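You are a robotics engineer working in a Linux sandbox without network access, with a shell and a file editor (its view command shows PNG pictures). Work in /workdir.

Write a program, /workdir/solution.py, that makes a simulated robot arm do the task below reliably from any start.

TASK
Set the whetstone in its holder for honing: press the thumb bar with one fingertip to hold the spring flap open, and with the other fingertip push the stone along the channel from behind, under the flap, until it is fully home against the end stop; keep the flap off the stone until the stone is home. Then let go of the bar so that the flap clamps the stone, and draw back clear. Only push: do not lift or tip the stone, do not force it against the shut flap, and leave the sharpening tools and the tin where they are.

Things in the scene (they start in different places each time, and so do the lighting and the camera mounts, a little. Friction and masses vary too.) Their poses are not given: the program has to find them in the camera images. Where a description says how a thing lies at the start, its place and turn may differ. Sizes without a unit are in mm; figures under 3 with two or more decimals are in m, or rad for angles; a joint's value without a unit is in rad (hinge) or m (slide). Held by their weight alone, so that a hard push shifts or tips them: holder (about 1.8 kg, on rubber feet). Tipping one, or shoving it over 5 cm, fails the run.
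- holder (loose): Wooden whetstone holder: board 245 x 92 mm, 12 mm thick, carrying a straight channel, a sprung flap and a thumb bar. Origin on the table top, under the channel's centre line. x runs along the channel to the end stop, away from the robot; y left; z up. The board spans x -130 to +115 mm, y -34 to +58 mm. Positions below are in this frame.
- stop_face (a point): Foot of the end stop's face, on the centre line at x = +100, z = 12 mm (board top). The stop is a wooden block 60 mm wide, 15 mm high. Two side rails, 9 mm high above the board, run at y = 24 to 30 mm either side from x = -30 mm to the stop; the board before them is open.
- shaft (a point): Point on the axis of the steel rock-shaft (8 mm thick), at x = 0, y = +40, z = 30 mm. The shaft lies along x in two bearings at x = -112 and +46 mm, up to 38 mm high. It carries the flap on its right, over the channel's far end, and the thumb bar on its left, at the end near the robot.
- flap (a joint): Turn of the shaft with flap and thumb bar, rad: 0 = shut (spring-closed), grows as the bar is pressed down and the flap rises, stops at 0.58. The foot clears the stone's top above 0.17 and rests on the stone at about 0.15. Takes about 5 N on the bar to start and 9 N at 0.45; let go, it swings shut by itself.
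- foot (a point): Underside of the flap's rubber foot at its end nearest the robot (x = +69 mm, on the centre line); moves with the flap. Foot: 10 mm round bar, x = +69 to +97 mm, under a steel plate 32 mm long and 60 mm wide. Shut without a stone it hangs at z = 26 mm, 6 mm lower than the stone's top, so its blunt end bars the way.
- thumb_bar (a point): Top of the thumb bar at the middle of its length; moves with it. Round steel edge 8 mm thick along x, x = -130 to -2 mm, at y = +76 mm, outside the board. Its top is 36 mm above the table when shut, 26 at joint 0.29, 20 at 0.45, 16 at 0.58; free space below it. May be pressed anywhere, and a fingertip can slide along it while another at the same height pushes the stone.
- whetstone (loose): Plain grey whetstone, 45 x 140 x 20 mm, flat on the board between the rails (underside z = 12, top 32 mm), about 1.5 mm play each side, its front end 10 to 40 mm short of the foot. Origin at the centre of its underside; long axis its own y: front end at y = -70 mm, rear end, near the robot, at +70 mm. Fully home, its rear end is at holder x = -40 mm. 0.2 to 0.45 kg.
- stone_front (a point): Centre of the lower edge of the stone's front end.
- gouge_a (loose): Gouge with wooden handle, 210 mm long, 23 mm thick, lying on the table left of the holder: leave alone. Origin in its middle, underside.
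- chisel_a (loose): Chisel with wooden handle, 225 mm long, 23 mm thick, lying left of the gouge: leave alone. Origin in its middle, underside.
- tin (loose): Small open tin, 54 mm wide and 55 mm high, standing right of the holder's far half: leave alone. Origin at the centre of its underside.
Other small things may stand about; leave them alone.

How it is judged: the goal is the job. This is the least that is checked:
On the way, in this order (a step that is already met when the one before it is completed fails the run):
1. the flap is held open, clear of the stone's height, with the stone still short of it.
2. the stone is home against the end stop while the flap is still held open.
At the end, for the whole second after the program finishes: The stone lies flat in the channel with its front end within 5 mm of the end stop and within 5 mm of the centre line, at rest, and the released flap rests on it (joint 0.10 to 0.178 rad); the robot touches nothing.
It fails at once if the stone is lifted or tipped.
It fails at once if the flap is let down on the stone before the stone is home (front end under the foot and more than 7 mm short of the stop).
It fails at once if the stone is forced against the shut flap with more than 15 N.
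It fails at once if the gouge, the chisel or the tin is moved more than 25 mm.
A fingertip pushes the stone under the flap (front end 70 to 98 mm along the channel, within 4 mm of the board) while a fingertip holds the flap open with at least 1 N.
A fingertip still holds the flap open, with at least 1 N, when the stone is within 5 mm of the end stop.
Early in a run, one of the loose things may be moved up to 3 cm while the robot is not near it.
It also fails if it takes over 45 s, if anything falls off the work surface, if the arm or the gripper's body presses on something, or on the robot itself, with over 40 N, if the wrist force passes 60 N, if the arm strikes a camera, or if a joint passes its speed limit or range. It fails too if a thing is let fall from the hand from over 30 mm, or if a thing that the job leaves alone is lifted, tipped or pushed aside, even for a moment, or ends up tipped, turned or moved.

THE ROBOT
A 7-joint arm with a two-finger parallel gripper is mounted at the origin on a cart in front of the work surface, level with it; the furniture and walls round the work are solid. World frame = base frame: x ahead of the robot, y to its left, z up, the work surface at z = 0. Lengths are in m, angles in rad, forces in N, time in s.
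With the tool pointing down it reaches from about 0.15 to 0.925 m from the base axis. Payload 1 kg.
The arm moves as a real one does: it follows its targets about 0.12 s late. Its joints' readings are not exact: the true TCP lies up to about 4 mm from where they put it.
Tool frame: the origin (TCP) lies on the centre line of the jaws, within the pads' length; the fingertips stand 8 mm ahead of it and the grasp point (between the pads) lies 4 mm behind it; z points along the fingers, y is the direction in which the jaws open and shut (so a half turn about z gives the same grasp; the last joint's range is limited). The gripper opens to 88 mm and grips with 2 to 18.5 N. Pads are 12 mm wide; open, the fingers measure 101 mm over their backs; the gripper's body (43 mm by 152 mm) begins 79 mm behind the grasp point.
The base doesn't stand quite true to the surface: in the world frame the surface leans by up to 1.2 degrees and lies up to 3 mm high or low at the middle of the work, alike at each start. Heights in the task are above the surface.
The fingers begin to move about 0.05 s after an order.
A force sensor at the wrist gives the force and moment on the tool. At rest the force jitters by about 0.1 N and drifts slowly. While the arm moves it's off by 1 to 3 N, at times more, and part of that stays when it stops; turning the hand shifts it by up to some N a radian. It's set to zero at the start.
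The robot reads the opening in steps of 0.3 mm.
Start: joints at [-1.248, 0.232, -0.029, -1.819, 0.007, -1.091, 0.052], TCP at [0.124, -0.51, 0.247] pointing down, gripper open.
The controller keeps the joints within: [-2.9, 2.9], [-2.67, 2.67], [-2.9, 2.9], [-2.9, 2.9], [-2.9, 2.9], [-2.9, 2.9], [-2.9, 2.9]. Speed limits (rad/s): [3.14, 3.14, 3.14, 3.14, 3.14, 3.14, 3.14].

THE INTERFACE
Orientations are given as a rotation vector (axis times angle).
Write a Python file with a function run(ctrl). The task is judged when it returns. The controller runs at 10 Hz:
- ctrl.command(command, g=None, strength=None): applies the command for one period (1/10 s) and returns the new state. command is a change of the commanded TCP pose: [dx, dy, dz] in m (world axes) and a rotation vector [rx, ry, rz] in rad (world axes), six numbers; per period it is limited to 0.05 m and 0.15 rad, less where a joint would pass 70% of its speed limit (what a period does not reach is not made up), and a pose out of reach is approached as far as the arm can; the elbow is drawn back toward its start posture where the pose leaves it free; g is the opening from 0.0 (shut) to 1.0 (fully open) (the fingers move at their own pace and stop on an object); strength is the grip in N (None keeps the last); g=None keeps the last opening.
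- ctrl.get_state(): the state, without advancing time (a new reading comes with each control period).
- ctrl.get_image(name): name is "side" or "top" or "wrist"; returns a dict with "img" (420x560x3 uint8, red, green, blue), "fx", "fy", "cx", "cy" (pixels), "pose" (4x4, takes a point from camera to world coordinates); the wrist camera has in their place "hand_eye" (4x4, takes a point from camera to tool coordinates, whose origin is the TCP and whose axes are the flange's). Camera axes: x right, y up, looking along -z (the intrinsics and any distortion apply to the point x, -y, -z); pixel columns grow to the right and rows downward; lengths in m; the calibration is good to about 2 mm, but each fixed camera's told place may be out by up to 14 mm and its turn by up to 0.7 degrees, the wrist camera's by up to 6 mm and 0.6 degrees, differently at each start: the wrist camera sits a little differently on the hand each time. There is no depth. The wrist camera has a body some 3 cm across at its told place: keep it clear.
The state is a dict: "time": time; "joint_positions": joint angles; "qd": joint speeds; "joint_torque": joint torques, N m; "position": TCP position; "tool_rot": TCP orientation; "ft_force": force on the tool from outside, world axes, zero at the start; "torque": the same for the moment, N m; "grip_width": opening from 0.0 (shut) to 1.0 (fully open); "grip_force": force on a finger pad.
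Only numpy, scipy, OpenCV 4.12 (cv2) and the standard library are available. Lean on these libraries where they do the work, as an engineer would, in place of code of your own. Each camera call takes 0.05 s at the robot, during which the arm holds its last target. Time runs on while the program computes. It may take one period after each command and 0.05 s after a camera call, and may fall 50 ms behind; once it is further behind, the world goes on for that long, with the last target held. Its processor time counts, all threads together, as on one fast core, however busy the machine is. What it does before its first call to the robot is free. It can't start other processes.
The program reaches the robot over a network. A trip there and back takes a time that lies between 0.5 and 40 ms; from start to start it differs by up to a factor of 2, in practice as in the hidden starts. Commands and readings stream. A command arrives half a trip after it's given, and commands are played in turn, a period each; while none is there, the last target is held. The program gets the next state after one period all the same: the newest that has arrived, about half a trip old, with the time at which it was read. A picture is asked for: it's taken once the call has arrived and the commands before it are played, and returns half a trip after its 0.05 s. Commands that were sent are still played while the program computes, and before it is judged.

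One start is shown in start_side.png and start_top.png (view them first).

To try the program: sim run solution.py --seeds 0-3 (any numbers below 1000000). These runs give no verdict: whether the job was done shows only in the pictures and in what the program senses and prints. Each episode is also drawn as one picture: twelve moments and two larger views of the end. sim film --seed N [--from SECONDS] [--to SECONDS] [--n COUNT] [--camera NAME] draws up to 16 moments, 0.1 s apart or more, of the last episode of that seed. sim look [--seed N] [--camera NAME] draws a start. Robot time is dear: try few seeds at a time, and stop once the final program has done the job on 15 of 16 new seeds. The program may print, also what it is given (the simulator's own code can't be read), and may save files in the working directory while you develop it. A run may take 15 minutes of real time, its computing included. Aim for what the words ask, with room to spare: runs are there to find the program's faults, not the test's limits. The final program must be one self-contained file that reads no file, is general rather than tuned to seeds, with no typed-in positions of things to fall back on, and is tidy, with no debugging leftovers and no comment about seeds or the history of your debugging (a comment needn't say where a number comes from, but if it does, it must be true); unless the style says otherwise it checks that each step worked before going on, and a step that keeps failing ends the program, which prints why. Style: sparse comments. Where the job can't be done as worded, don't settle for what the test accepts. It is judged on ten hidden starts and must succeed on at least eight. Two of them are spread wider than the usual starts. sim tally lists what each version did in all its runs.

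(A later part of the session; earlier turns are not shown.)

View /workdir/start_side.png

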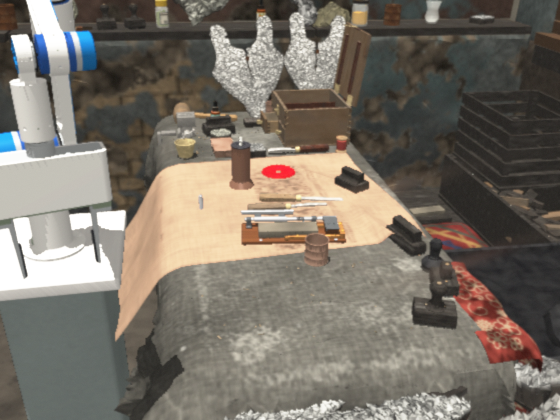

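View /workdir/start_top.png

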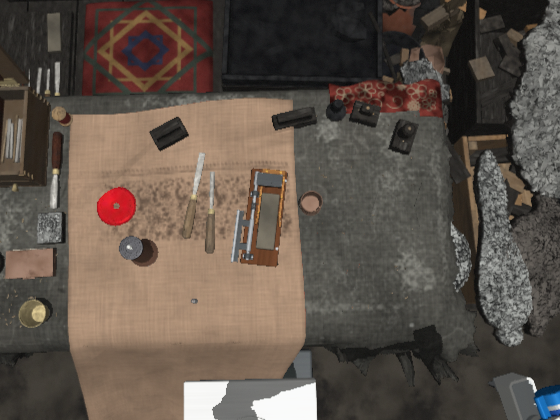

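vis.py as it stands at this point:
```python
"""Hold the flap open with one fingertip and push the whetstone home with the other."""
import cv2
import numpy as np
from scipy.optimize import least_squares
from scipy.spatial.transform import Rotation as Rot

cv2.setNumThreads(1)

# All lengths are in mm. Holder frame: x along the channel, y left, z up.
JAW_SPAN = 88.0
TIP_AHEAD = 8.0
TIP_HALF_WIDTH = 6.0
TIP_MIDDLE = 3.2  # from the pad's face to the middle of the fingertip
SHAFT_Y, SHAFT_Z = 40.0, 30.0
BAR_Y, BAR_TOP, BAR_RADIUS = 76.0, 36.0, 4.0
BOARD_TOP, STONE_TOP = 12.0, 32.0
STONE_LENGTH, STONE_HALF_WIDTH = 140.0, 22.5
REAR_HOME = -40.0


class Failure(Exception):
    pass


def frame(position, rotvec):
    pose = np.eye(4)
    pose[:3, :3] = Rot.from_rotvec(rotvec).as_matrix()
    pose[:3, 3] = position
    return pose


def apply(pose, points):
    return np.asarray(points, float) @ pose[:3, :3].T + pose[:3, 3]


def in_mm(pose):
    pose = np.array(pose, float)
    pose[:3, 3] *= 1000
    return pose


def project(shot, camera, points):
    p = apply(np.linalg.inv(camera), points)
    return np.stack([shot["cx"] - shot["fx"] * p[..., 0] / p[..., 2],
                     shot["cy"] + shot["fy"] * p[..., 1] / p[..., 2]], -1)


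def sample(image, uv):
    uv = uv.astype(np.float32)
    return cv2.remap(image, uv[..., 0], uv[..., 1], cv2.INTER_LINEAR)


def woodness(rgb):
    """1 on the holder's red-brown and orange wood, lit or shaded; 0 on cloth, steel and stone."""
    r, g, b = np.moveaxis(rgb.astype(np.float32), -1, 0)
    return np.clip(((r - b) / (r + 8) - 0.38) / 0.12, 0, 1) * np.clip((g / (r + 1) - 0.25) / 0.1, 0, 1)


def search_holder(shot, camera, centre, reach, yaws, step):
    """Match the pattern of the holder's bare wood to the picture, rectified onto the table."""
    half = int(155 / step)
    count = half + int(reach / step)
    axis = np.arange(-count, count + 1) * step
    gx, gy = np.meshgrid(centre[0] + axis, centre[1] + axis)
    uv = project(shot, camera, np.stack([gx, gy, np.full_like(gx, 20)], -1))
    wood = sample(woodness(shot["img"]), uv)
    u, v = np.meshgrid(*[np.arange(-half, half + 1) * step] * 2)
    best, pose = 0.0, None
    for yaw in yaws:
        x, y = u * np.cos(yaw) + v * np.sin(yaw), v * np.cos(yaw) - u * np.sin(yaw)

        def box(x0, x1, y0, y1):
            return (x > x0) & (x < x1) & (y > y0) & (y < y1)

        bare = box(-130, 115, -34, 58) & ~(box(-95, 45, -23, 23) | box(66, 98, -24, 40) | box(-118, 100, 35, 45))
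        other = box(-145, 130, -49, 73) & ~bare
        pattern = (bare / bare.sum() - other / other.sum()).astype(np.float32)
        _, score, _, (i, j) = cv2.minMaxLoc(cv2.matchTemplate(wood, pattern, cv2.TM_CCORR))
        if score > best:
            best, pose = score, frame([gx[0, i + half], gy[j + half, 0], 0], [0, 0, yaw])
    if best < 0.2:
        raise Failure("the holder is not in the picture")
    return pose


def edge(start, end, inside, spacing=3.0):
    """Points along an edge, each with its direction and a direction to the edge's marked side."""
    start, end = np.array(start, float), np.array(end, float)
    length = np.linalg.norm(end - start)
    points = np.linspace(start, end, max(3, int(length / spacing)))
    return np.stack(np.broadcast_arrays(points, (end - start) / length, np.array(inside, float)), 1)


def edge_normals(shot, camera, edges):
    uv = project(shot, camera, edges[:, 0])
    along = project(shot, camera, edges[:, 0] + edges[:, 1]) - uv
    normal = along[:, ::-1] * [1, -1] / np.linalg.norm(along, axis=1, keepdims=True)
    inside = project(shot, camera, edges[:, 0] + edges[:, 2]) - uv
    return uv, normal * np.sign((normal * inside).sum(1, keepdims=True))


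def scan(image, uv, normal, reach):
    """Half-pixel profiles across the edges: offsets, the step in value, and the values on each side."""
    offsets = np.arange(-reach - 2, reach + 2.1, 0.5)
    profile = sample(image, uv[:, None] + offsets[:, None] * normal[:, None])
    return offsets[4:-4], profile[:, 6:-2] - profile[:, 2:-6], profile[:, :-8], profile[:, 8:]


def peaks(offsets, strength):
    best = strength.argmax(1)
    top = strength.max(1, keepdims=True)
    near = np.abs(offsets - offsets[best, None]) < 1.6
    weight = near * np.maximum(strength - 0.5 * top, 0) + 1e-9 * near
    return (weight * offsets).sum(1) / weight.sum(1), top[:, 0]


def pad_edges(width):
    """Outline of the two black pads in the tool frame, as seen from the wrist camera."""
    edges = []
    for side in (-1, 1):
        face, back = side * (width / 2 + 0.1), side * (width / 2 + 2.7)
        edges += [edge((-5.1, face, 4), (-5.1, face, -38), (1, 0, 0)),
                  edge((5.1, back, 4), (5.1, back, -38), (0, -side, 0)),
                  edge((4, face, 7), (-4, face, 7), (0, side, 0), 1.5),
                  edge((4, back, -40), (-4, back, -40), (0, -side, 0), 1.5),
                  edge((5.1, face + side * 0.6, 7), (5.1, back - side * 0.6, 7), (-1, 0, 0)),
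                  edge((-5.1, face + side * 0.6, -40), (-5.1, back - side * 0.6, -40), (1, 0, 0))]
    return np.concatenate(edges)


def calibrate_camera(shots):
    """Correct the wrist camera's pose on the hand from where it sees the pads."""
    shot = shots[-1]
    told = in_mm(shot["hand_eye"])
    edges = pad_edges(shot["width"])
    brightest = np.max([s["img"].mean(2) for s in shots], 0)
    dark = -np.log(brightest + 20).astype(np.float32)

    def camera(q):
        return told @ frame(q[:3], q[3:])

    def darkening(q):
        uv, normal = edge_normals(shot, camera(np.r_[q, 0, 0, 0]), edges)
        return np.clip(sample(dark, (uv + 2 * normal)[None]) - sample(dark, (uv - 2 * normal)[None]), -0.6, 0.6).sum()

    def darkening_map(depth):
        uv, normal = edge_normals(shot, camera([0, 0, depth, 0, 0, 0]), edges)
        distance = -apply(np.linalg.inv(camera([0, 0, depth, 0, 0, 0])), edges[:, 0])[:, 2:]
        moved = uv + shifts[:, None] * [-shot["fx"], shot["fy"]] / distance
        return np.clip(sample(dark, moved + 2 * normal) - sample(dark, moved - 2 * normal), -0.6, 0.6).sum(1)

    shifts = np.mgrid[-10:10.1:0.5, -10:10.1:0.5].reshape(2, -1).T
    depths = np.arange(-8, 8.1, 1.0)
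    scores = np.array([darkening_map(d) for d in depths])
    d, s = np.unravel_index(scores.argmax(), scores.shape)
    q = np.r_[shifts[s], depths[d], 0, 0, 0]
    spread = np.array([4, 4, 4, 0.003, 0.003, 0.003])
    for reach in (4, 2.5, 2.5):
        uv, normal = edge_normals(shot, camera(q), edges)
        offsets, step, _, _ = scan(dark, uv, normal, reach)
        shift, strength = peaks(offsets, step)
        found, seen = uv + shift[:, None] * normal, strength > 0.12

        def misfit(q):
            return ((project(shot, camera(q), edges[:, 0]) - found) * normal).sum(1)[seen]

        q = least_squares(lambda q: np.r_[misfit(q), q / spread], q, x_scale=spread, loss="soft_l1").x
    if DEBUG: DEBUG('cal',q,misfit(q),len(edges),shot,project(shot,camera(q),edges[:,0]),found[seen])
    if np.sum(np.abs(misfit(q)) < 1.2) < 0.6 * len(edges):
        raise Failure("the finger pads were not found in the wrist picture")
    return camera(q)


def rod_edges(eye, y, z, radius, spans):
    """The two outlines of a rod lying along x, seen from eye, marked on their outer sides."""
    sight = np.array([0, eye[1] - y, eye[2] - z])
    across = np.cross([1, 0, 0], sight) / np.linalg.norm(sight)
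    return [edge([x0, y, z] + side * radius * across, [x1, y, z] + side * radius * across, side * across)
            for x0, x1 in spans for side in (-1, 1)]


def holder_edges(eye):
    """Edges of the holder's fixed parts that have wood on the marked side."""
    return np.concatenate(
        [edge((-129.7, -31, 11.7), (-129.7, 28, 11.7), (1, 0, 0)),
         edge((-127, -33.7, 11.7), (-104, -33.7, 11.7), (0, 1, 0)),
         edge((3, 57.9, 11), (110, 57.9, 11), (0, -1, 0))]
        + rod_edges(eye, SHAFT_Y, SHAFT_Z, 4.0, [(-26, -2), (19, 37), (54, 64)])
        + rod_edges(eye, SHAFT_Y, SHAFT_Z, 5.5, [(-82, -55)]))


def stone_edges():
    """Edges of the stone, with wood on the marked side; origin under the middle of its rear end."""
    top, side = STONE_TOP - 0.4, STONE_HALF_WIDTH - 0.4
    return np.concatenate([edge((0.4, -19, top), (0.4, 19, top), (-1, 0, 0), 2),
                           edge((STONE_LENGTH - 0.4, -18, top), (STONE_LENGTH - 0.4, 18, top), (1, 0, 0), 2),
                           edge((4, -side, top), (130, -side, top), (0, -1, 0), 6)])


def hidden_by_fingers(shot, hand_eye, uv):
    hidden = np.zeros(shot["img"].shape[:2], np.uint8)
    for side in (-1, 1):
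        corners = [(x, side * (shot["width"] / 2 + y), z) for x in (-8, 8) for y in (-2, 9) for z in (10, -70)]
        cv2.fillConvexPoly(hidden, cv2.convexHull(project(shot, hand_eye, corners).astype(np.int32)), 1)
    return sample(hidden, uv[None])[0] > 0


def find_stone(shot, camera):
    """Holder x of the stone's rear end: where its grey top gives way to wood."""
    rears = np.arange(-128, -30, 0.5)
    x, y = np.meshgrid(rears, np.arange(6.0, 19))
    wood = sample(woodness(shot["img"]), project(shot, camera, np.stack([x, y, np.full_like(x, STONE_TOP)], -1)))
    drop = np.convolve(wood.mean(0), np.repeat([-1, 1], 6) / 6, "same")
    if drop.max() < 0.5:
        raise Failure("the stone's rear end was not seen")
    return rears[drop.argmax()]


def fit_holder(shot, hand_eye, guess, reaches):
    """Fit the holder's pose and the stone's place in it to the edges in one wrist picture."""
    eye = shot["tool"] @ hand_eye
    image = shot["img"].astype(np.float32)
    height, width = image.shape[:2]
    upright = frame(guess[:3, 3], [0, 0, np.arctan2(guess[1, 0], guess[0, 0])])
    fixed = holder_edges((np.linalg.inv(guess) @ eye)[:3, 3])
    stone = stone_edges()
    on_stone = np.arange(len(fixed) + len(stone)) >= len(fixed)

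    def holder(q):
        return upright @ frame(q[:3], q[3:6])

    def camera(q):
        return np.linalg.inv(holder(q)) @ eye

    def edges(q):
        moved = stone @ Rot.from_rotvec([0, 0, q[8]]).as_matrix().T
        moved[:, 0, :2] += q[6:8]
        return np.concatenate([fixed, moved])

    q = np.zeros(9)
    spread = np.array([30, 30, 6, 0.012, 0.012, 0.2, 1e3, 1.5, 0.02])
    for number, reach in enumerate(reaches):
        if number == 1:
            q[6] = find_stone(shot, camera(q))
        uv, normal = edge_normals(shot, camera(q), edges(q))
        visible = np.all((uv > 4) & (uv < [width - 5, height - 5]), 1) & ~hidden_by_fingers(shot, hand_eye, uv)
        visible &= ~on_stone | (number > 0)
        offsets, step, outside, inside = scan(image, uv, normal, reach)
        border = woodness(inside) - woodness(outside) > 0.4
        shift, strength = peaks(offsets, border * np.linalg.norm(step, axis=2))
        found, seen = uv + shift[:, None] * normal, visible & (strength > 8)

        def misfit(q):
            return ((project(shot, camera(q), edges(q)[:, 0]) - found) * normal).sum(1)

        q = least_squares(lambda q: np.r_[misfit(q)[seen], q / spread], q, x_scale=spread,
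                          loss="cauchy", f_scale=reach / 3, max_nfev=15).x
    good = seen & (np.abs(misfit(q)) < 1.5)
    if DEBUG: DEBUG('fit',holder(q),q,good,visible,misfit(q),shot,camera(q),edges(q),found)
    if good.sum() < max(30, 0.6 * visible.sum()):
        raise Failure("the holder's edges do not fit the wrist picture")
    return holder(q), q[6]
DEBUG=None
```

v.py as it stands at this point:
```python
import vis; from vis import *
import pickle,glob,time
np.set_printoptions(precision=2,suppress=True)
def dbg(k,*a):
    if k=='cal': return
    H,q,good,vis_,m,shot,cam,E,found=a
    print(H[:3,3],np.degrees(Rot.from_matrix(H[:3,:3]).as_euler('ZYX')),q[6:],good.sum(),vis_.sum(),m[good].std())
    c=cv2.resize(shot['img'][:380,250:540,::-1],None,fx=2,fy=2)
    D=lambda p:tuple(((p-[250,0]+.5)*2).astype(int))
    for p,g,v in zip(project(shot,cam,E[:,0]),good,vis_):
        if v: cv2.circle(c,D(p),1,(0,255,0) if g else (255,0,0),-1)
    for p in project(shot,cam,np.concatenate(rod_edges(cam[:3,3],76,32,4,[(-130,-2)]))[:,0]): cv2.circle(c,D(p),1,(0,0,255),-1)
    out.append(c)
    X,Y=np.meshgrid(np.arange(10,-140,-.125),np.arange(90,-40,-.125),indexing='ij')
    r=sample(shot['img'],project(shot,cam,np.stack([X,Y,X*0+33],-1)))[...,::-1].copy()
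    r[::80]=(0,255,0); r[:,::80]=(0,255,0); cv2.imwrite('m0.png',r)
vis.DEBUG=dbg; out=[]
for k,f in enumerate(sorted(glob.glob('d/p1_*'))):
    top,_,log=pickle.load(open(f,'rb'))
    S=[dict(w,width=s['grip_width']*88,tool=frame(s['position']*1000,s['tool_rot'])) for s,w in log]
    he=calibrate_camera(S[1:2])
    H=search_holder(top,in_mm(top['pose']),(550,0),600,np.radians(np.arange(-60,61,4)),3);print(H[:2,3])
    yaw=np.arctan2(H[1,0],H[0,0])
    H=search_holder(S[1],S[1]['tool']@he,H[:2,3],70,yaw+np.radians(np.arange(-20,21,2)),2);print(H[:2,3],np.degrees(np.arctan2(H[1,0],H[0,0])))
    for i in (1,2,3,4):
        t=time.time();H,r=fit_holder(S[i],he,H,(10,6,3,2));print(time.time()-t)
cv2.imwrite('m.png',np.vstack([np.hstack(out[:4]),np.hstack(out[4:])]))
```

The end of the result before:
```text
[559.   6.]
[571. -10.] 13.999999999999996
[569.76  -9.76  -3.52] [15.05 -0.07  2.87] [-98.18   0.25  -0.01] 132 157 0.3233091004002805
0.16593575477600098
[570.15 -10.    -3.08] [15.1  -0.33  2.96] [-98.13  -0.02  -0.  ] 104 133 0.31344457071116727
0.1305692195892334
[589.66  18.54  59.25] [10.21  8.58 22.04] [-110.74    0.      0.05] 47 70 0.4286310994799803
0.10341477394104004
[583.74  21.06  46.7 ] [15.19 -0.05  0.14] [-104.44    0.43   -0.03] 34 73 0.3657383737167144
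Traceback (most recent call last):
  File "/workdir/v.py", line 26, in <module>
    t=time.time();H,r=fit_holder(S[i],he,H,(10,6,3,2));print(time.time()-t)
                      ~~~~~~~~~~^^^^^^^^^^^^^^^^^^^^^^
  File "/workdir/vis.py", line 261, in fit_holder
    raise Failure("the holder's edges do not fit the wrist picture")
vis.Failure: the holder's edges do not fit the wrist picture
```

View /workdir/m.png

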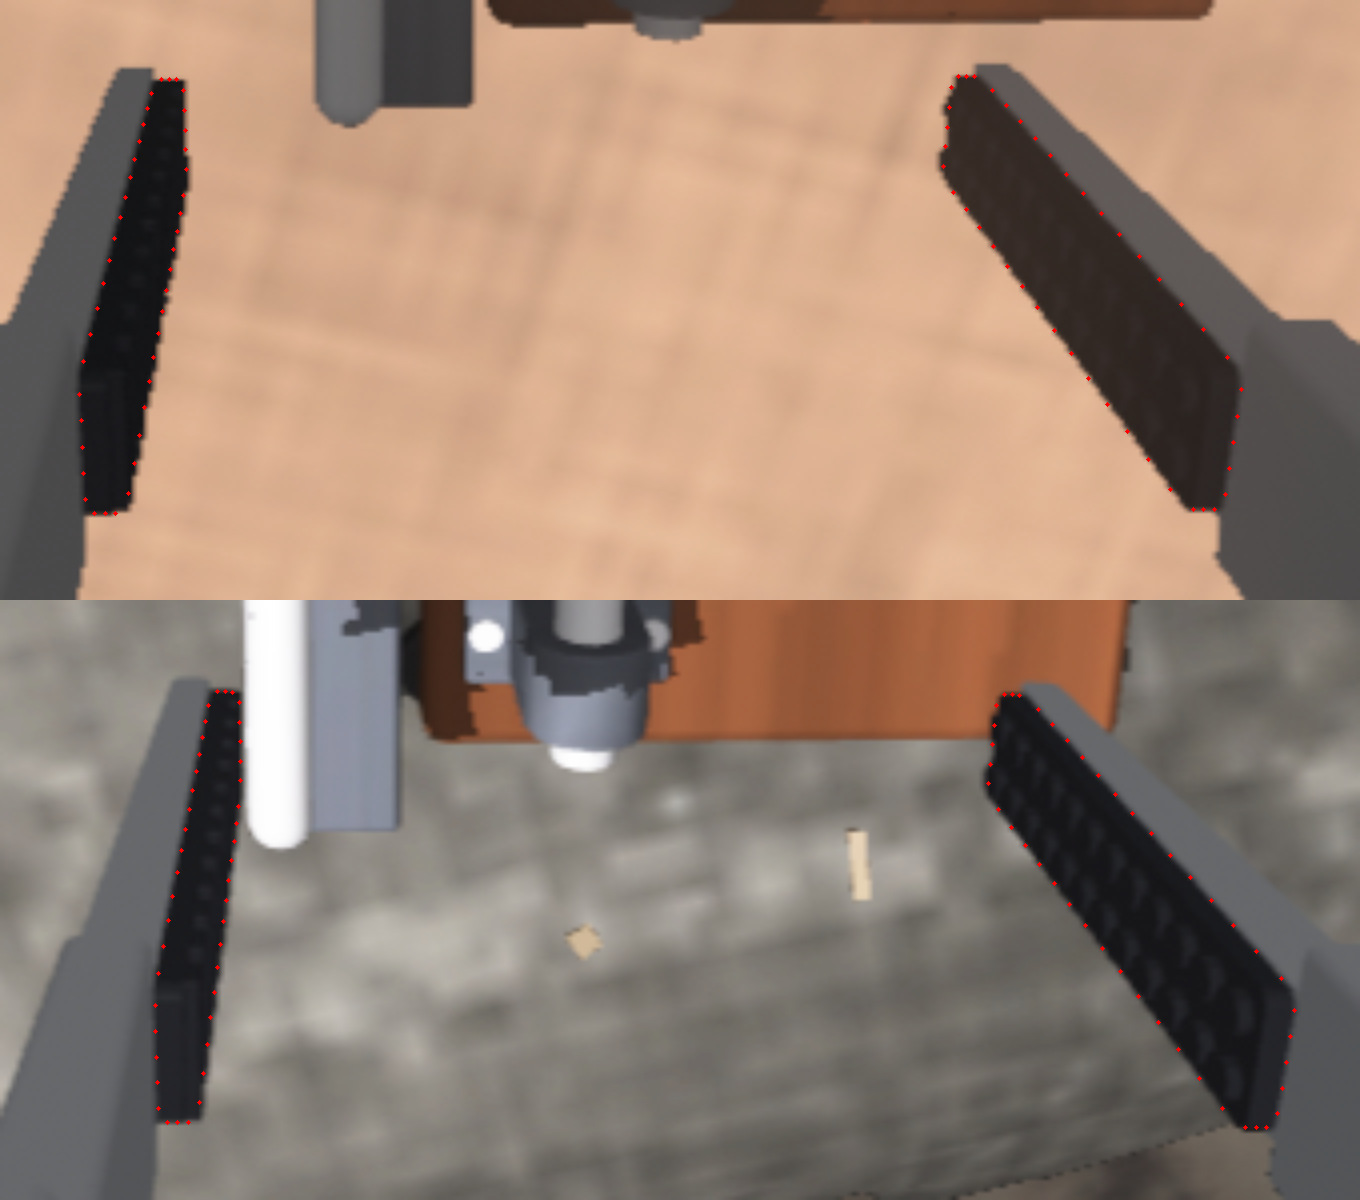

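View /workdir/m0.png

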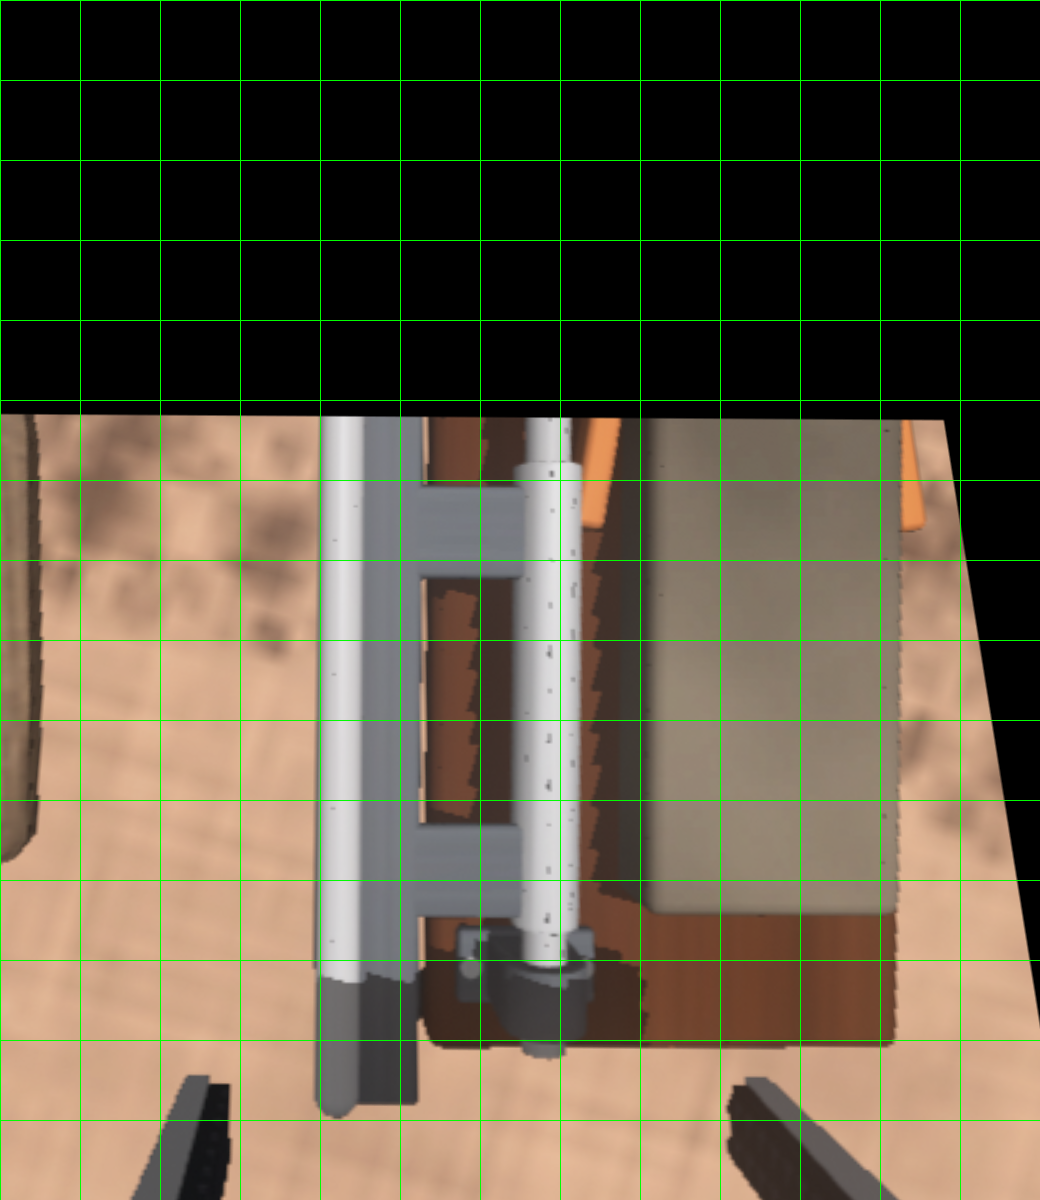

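```bash
cd /workdir; python3 - <<'E'
s=open('vis.py').read()
s=s.replace('''def pad_edges(''','''def robust_fit(misfit, q, spread, scale):
    """Least squares with a Cauchy loss on the misfits (pixels) and a Gaussian prior on q."""
    def residuals(q):
        error = misfit(q)
        return np.r_[np.sign(error) * scale * np.sqrt(np.log1p((error / scale) ** 2)), 1.5 * q / spread]

    return least_squares(residuals, q, x_scale=np.minimum(spread, 5), max_nfev=12, ftol=1e-4).x


def pad_edges(''')
s=s.replace('''least_squares(lambda q: np.r_[misfit(q), q / spread], q, x_scale=spread, loss="soft_l1").x''','robust_fit(misfit, q, spread, 1.0)')
s=s.replace('''least_squares(lambda q: np.r_[misfit(q)[seen], q / spread], q, x_scale=spread,
                          loss="cauchy", f_scale=reach / 3, max_nfev=15).x''','robust_fit(lambda q: misfit(q)[seen], q, spread, reach / 2)')
s=s.replace("[4, 4, 4, 0.003, 0.003, 0.003]","[5, 5, 5, 0.005, 0.005, 0.005]")
open('vis.py','w').write(s)
s=open('v.py').read()
s=s.replace("(1,2,3,4)","(1,2)").replace("out[:4]","out[:2]").replace("out[4:]","out[2:]").replace("X*0+33","X*0+32")
open('v2.py','w').write(s)
E
python3 v2.py
```

View /workdir/m.png

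View /workdir/m0.png

```text
[559.   6.]
[571. -10.] 13.999999999999996
[569.89 -10.38  -3.31] [15.14 -0.41  1.1 ] [-97.98   0.17  -0.01] 129 157 0.45910149223737057
0.1950991153717041
[570.41 -10.83  -3.02] [15.45 -0.34  0.78] [-98.14   0.56  -0.01] 101 133 0.38079952999907024
0.20951414108276367
[ 481. -324.]
[ 473. -326.] -13.999999999999998
[ 469.37 -325.89   -7.96] [-14.63  -0.51   1.03] [-90.8    0.65  -0.01] 149 163 0.4471658815722421
0.1292860507965088
[ 469.28 -326.23   -7.88] [-14.59  -0.39   1.05] [-90.72   0.54  -0.01] 145 159 0.48525874279576414
0.13841605186462402
```

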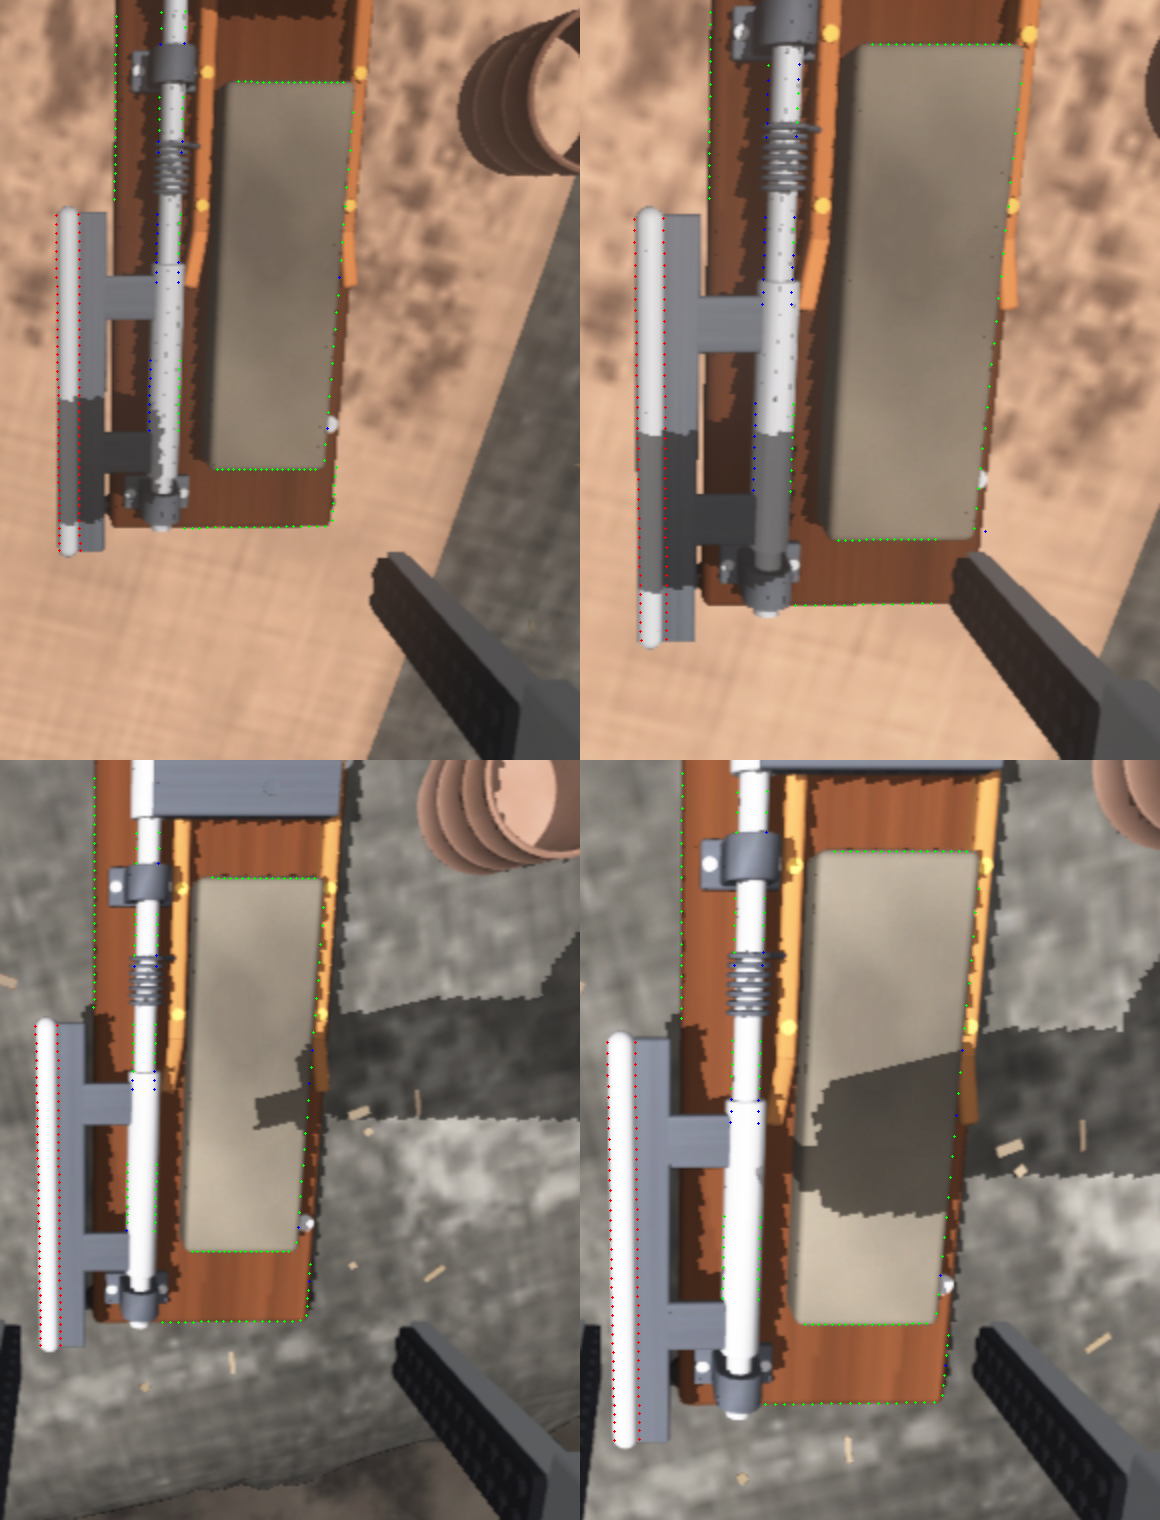

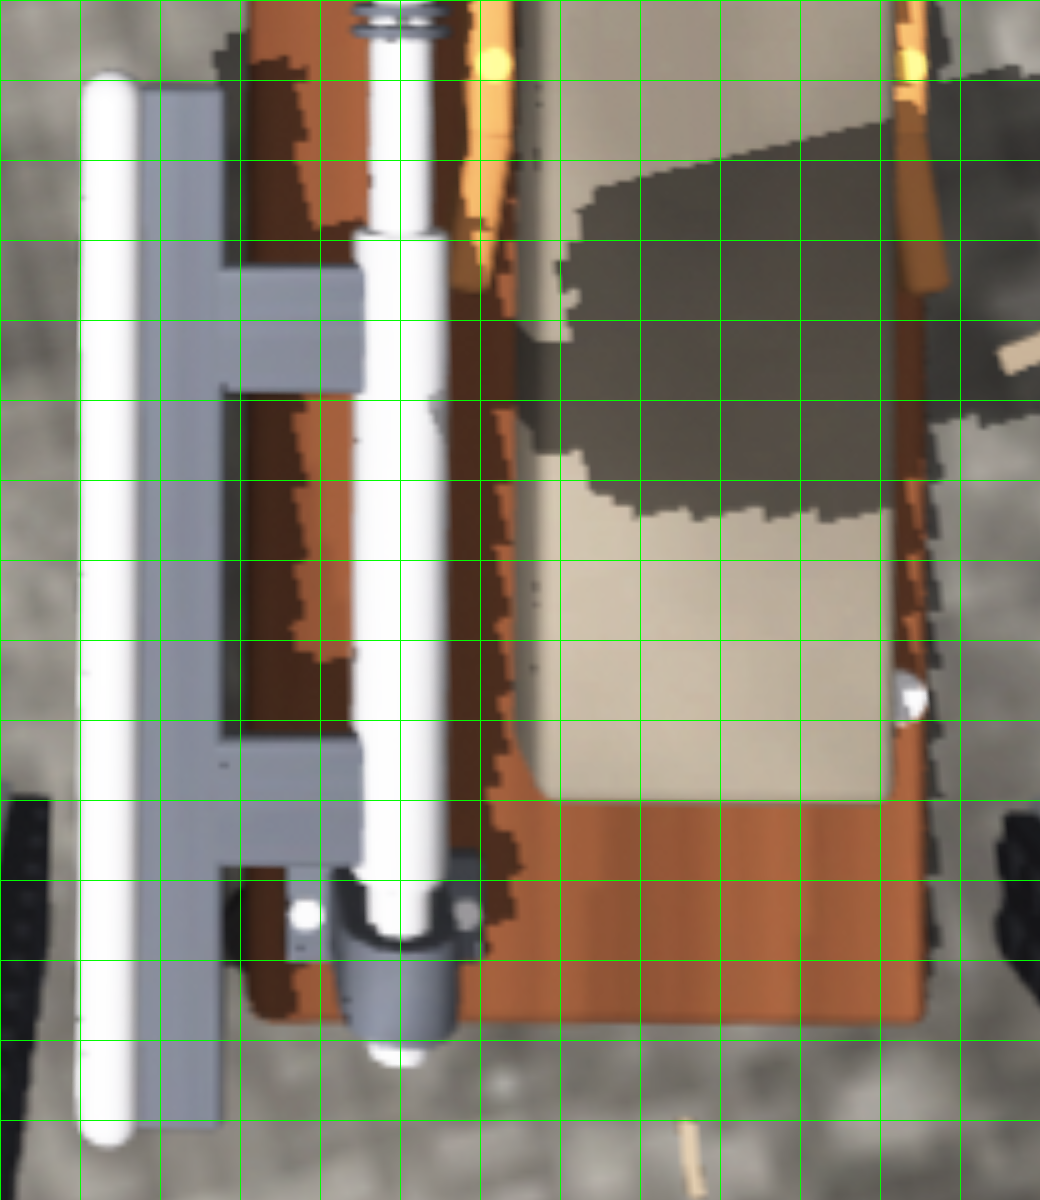

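```bash
cd /workdir; python3 - <<'E'
s=open('vis.py').read()
a=s.index('def holder_edges'); b=s.index('def stone_edges')
s=s[:a]+'''def holder_edges(eye, flap):
    """The holder's edges: wood against the table, wood against steel, and steel against the table."""
    board = [edge((-129.7, -31, 11.7), (-129.7, 28, 11.7), (1, 0, 0)),
             edge((-127, -33.7, 11.7), (-104, -33.7, 11.7), (0, 1, 0)),
             edge((3, 57.9, 11), (110, 57.9, 11), (0, -1, 0))]
    shaft = (rod_edges(eye, 4.0, [(-17, -2), (19, 37), (54, 64)]) + rod_edges(eye, 6.0, [(-80, -42)]))
    arms = [edge((x, 48, 33), (x, 56, 33), (side, 0, 0), 1.5)
            for x, side in ((-23.7, 1), (-39.3, -1), (-82.5, 1), (-98, -1))]
    plate = [edge((-20, 62, 33), (-4, 62, 33), (0, -1, 0)), edge((-80, 62, 33), (-42, 62, 33), (0, -1, 0)),
             edge((-128, 62, 33), (-114, 62, 33), (0, -1, 0)),
             edge((-2, 63, 33), (-2, 70, 33), (1, 0, 0), 2), edge((-130, 63, 33), (-130, 70, 33), (-1, 0, 0), 2)]

    def turned(parts):
        pivot = np.array([[0, SHAFT_Y, SHAFT_Z], [0, 0, 0], [0, 0, 0]])
        return (np.concatenate(parts) - pivot) @ Rot.from_rotvec([-flap, 0, 0]).as_matrix().T + pivot

    return np.concatenate(board), np.concatenate(shaft + [turned(arms)]), turned(plate)


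'''+s[b:]
a=s.index('def rod_edges'); b=s.index('def holder_edges')
s=s[:a]+'''def rod_edges(eye, radius, spans):
    """The two outlines of stretches of the shaft as seen from eye, marked on their outer sides."""
    sight = np.array([0, eye[1] - SHAFT_Y, eye[2] - SHAFT_Z])
    across = np.cross([1, 0, 0], sight) / np.linalg.norm(sight)
    return [edge([x0, SHAFT_Y, SHAFT_Z] + radius * out, [x1, SHAFT_Y, SHAFT_Z] + radius * out, out)
            for x0, x1 in spans for out in (across, -across)]


'''+s[b:]
a=s.index('def fit_holder'); b=s.index('DEBUG=None')
s=s[:a]+'''def fit_holder(shot, hand_eye, guess, close, flap=0.0):
    """Fit the holder's pose and the x of the stone's rear end to the edges in one wrist picture.

    A close view shows too little to fix the holder's tilt, which then stays near the guess.
    """
    eye = shot["tool"] @ hand_eye
    image = shot["img"].astype(np.float32)
    height, width = image.shape[:2]
    parts = holder_edges((np.linalg.inv(guess) @ eye)[:3, 3], flap) + (stone_edges(),)
    part = np.repeat(np.arange(4), [len(p) for p in parts])
    on_steel, on_plate, on_stone = part == 1, part == 2, part == 3

    def holder(q):
        return guess @ frame(q[:3], q[3:6])

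    def camera(q):
        return np.linalg.inv(holder(q)) @ eye

    def edges(q):
        stone = parts[3] @ Rot.from_rotvec([0, 0, q[8]]).as_matrix().T
        stone[:, 0, :2] += q[6:8]
        return np.concatenate(parts[:3] + (stone,))

    q = np.zeros(9)
    spread = np.r_[[5, 5, 1, 0.001, 0.002, 0.01] if close else [30, 30, 8, 0.01, 0.015, 0.2], 1e3, 1.5, 0.02]
    for number, reach in enumerate((10, 5, 2.5, 2)):
        if number == 1:
            q[6] = find_stone(shot, camera(q))
        uv, normal = edge_normals(shot, camera(q), edges(q))
        visible = np.all((uv > 4) & (uv < [width - 5, height - 5]), 1) & ~hidden_by_fingers(shot, hand_eye, uv)
        visible &= (~on_stone | (number > 0)) & (~on_plate | (number > 1))
        offsets, step, outside, inside = scan(image, uv, normal, reach)
        border = (woodness(inside) - woodness(outside) > 0.4) | on_plate[:, None]
        # Red minus blue is blind to the shading of round steel, which would shift its outline.
        contrast = np.where(on_steel[:, None], step[..., 0] - step[..., 2], np.linalg.norm(step, axis=2))
        shift, strength = peaks(offsets, border * contrast)
        found, seen = uv + shift[:, None] * normal, visible & (strength > 6)

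        def misfit(q):
            return ((project(shot, camera(q), edges(q)[:, 0]) - found) * normal).sum(1)

        q = robust_fit(lambda q: misfit(q)[seen], q, spread, reach / 2)
    good = seen & (np.abs(misfit(q)) < 1.5)
    if DEBUG: DEBUG('fit',holder(q),q,good,visible,misfit(q),shot,camera(q),edges(q),found)
    if good.sum() < max(40, 0.6 * visible.sum()):
        raise Failure("the holder's edges do not fit the wrist picture")
    return holder(q), q[6]
'''+s[b:]
a=s.index('    def darkening(q)'); b=s.index('    def darkening_map')
s=s[:a]+s[b:]
open('vis.py','w').write(s)
s=open('v.py').read()
s=s.replace("(10,6,3,2)","i>2").replace("np.concatenate(rod_edges(cam[:3,3],76,32,4,[(-130,-2)]))[:,0]","[(x,y,32) for x in range(-130,0,4) for y in (72,80)]").replace("X*0+33","X*0+32")
s=s.replace("m[good].std())","m[good].std(),'tip',apply(np.linalg.inv(H)@shot['tool'],[0,-38,8]),'bar',apply(H,[-110,76,36]))").replace(";print(time.time()-t)","")
open('v.py','w').write(s)
E
python3 v.py
```

View /workdir/m.png

```text
[559.   6.]
[571. -10.] 13.999999999999996
[570.14 -10.51  -3.54] [15.06 -0.09  1.09] [-98.28   0.29  -0.01] 151 204 0.4833715484034212 tip [-65.54  95.74 194.6 ] bar [444.29  33.6   33.74]
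[570.71 -10.47  -3.59] [15.28  0.26  1.72] [-98.67   0.55  -0.01] 120 179 0.5049765311841128 tip [-66.92  96.32 123.02] bar [445.03  32.81  35.17]
[570.88 -12.3   -4.56] [14.63  0.24  1.73] [-98.38   0.28  -0.  ] 100 133 0.6272461860438311 tip [-117.89   96.27   94.09] bar [445.69  32.42  34.19]
[570.98 -12.45  -4.72] [14.61  0.23  1.73] [-98.28  -0.2   -0.  ] 85 128 0.5511187546468796 tip [-117.96   95.51   63.78] bar [445.79  32.3   34.  ]
[ 481. -324.]
[ 473. -326.] -13.999999999999998
[ 469.66 -326.08   -7.93] [-14.72  -0.22   0.82] [-91.22   0.61  -0.01] 200 210 0.5192164149705101 tip [-48.98  81.26 199.71] bar [ 382.32 -225.09   28.73]
[ 469.73 -326.15   -7.92] [-14.82  -0.04   1.53] [-91.2    0.4   -0.01] 197 206 0.5151641703427224 tip [-50.64  82.09 128.15] bar [ 382.54 -225.49   30.01]
[ 469.82 -327.34   -7.59] [-14.9   -0.04   1.53] [-91.21   0.45  -0.  ] 144 147 0.6026313909913784 tip [-100.63   82.37   98.57] bar [ 382.78 -226.56   30.35]
[ 469.84 -327.38   -7.32] [-14.74  -0.06   1.53] [-91.17   0.65  -0.  ] 122 136 0.5507668915350179 tip [-100.6    81.86   67.83] bar [ 382.52 -226.83   30.58]
```

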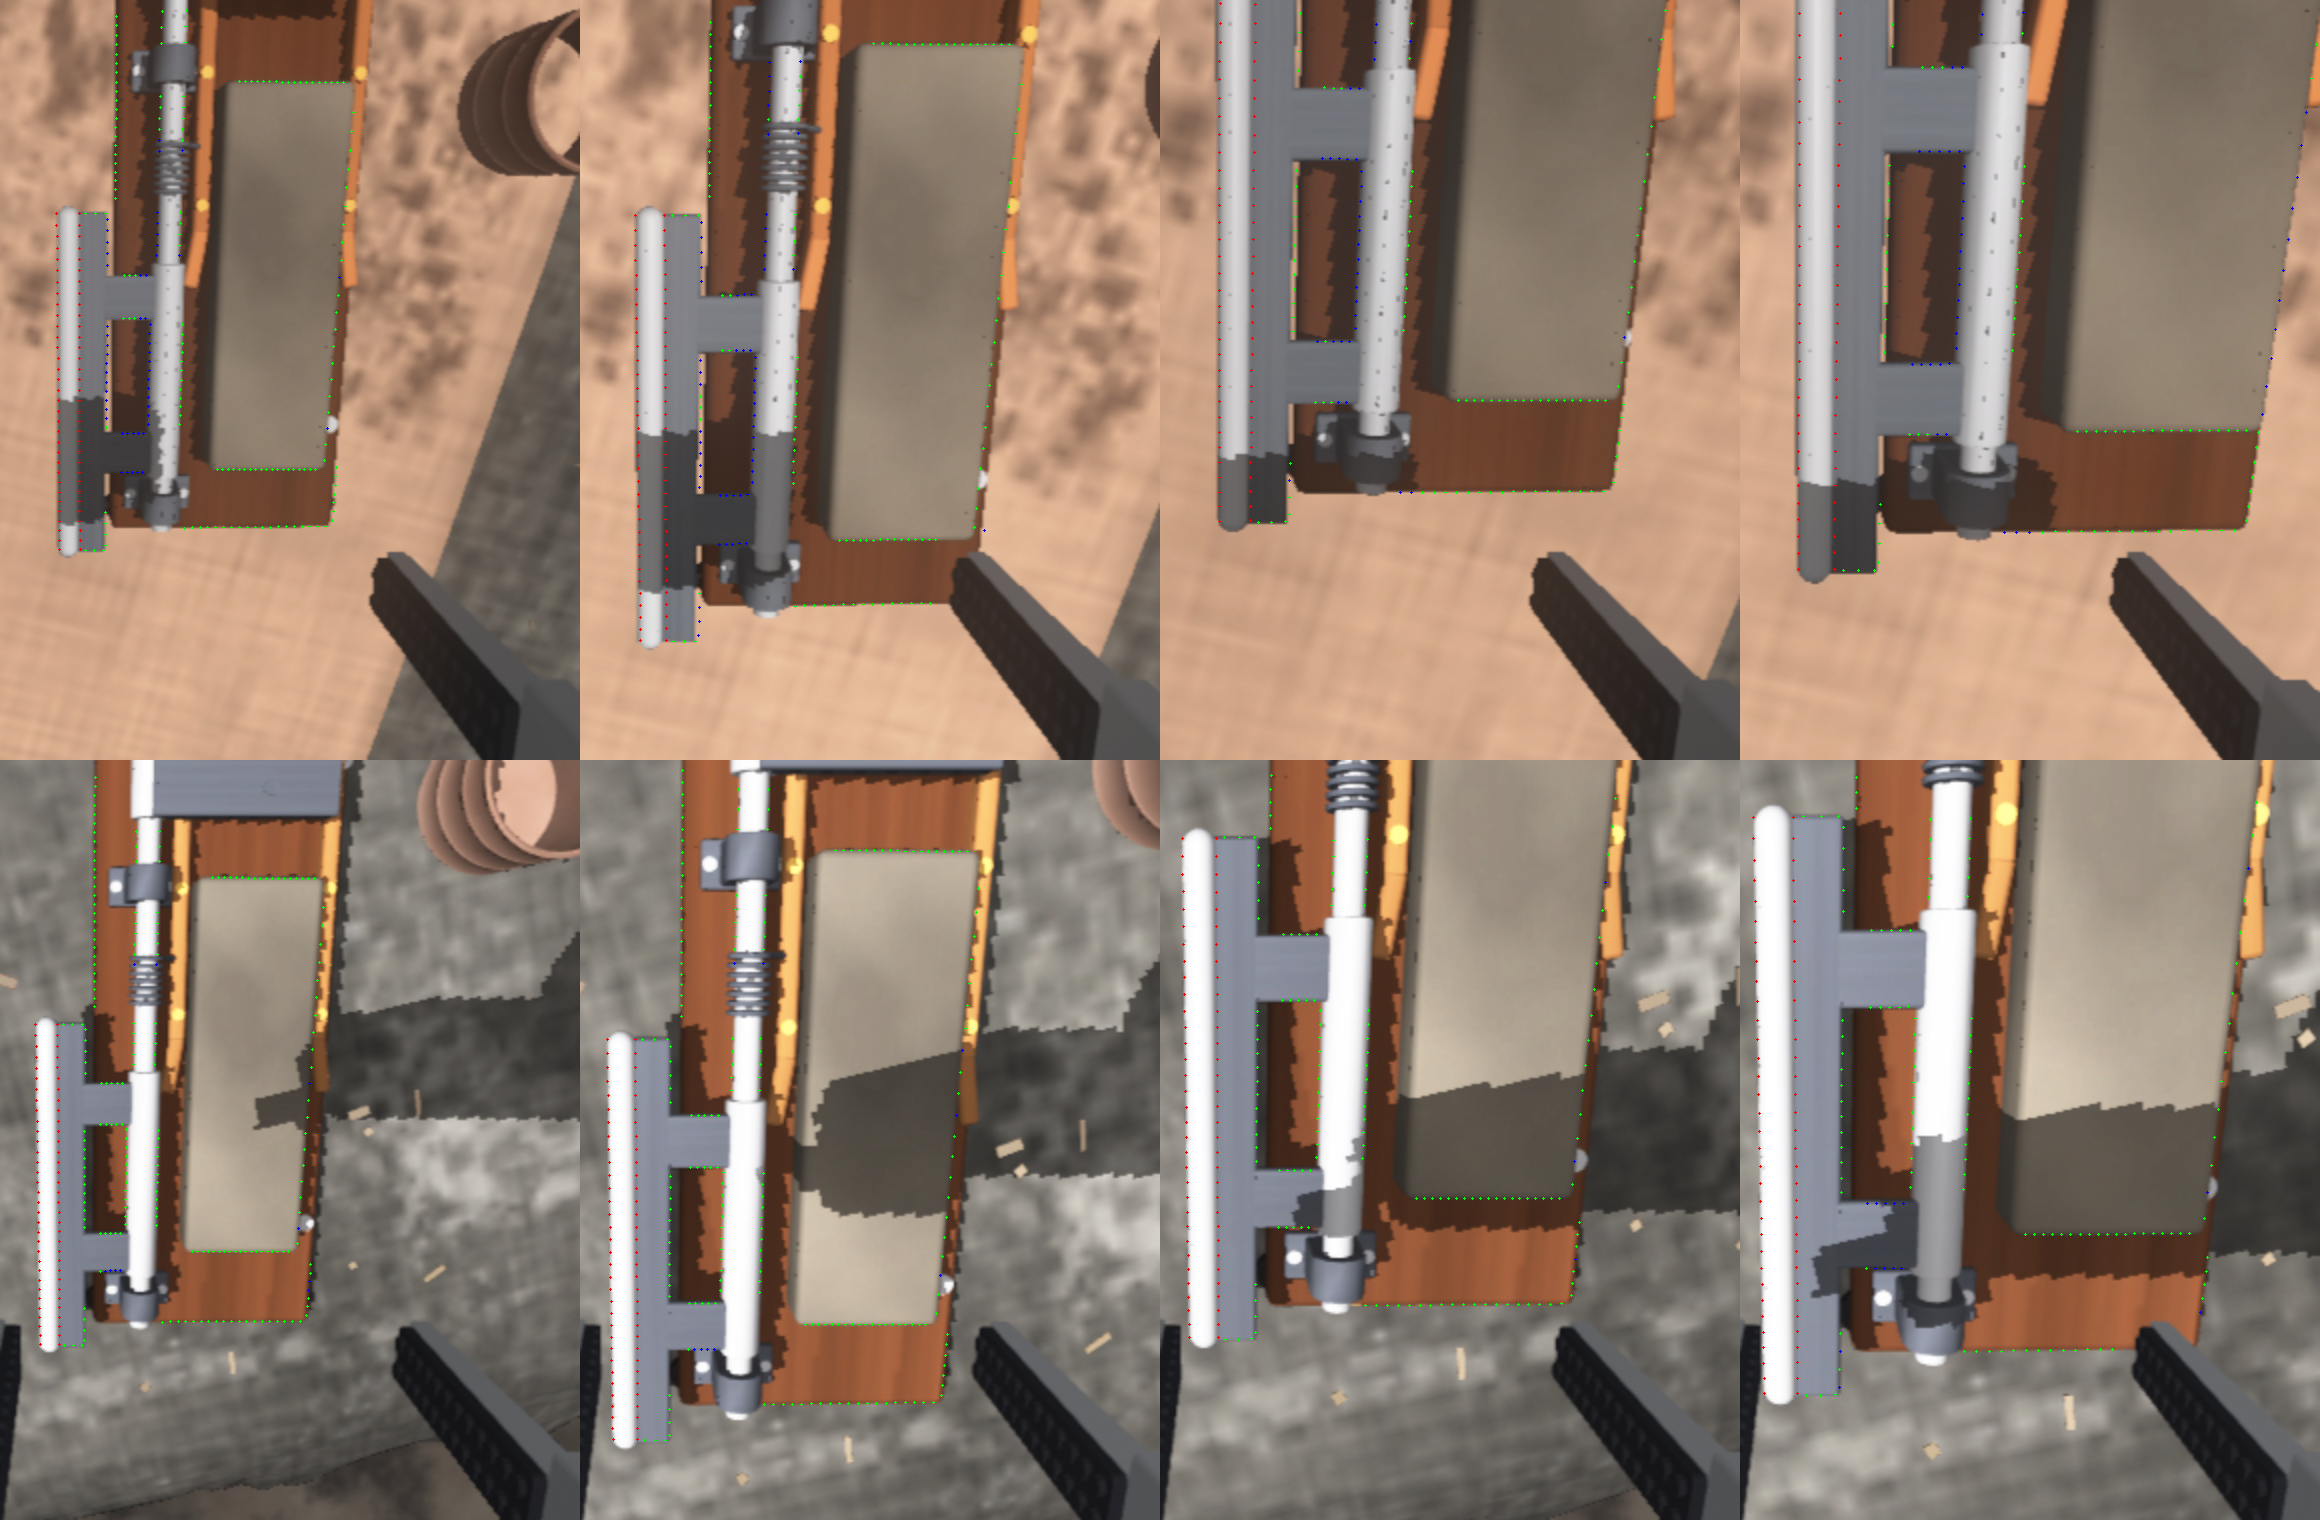

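```bash
cd /workdir; python3 - <<'E'
s=open('vis.py').read()
s=s.replace('''def search_holder(''','''def redness(rgb):
    rgb = rgb.astype(np.float32)
    return (rgb[..., 0] - rgb[..., 1]) / (rgb[..., 0] + 5)


def search_holder(''')
s=s.replace('(woodness(inside) - woodness(outside) > 0.4) | on_plate[:, None]','(redness(inside) - redness(outside) > 0.1) | on_plate[:, None]')
s=s.replace('part == 1, part == 2','(part == 1) | (part == 2), part == 2')
s=s.replace('wood = sample(woodness(shot["img"]), project(shot, camera, np.stack([x, y, np.full_like(x, STONE_TOP)], -1)))','red = sample(redness(shot["img"]), project(shot, camera, np.stack([x, y, np.full_like(x, STONE_TOP)], -1)))')
s=s.replace('np.convolve(wood.mean(0), np.repeat([-1, 1], 6) / 6, "same")','np.convolve(red.mean(0), np.repeat([-1, 1], 6) / 6, "valid")').replace('drop.max() < 0.5','drop.max() < 0.12').replace('rears[drop.argmax()]','rears[drop.argmax() + 6]').replace('np.arange(-128, -30, 0.5)','np.arange(-132, -28, 0.5)')
s=s.replace('''    eye = shot["tool"] @ hand_eye
''','''    if not close:
        guess = frame(guess[:3, 3], [0, 0, yaw_of(guess)])
    eye = shot["tool"] @ hand_eye
''')
s=s.replace('''def in_mm''','''def yaw_of(pose):
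    return np.arctan2(pose[1, 0], pose[0, 0])


def in_mm''')
open('vis.py','w').write(s)
E
python3 v.py
```

```text
[559.   6.]
[571. -10.] 13.999999999999996
[570.21 -10.5   -3.37] [14.92 -0.12  0.92] [-98.34   0.08  -0.  ] 199 204 0.4609007759295123 tip [-65.72  95.03 194.75] bar [444.43  34.02  33.62]
[570.64 -10.84  -2.92] [14.98 -0.16  0.94] [-98.4    0.09  -0.  ] 174 180 0.5680383893982952 tip [-66.32  94.61 124.14] bar [444.78  33.53  34.01]
[571.04 -12.    -3.16] [14.74 -0.19  0.95] [-98.18  -0.02   0.  ] 127 132 0.4642524666011584 tip [-117.2    94.96   94.88] bar [445.36  32.89  33.73]
[571.17 -12.28  -3.32] [14.68 -0.22  0.96] [-98.08  -0.2    0.  ] 114 127 0.560716000082543 tip [-117.56   94.66   64.59] bar [445.52  32.74  33.52]
[ 481. -324.]
[ 473. -326.] -13.999999999999998
[ 469.71 -326.15   -8.25] [-14.67  -0.     0.9 ] [-91.39   0.84  -0.01] 202 210 0.4665487800580639 tip [-49.73  81.67 199.72] bar [ 382.4  -225.33   28.94]
[ 469.67 -326.38   -8.26] [-14.76   0.12   1.24] [-91.31   0.55  -0.01] 198 206 0.49289430555076397 tip [-50.95  81.74 128.74] bar [ 382.55 -225.65   29.62]
[ 469.79 -327.54   -7.78] [-14.79   0.12   1.24] [-91.29   0.7   -0.01] 143 145 0.48131685854453465 tip [-100.79   82.26   98.88] bar [ 382.71 -226.76   30.1 ]
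[ 469.85 -327.62   -7.42] [-14.75   0.11   1.25] [-91.27   0.78  -0.  ] 127 136 0.4921137876425663 tip [-100.88   81.75   68.04] bar [ 382.69 -226.91   30.43]
```

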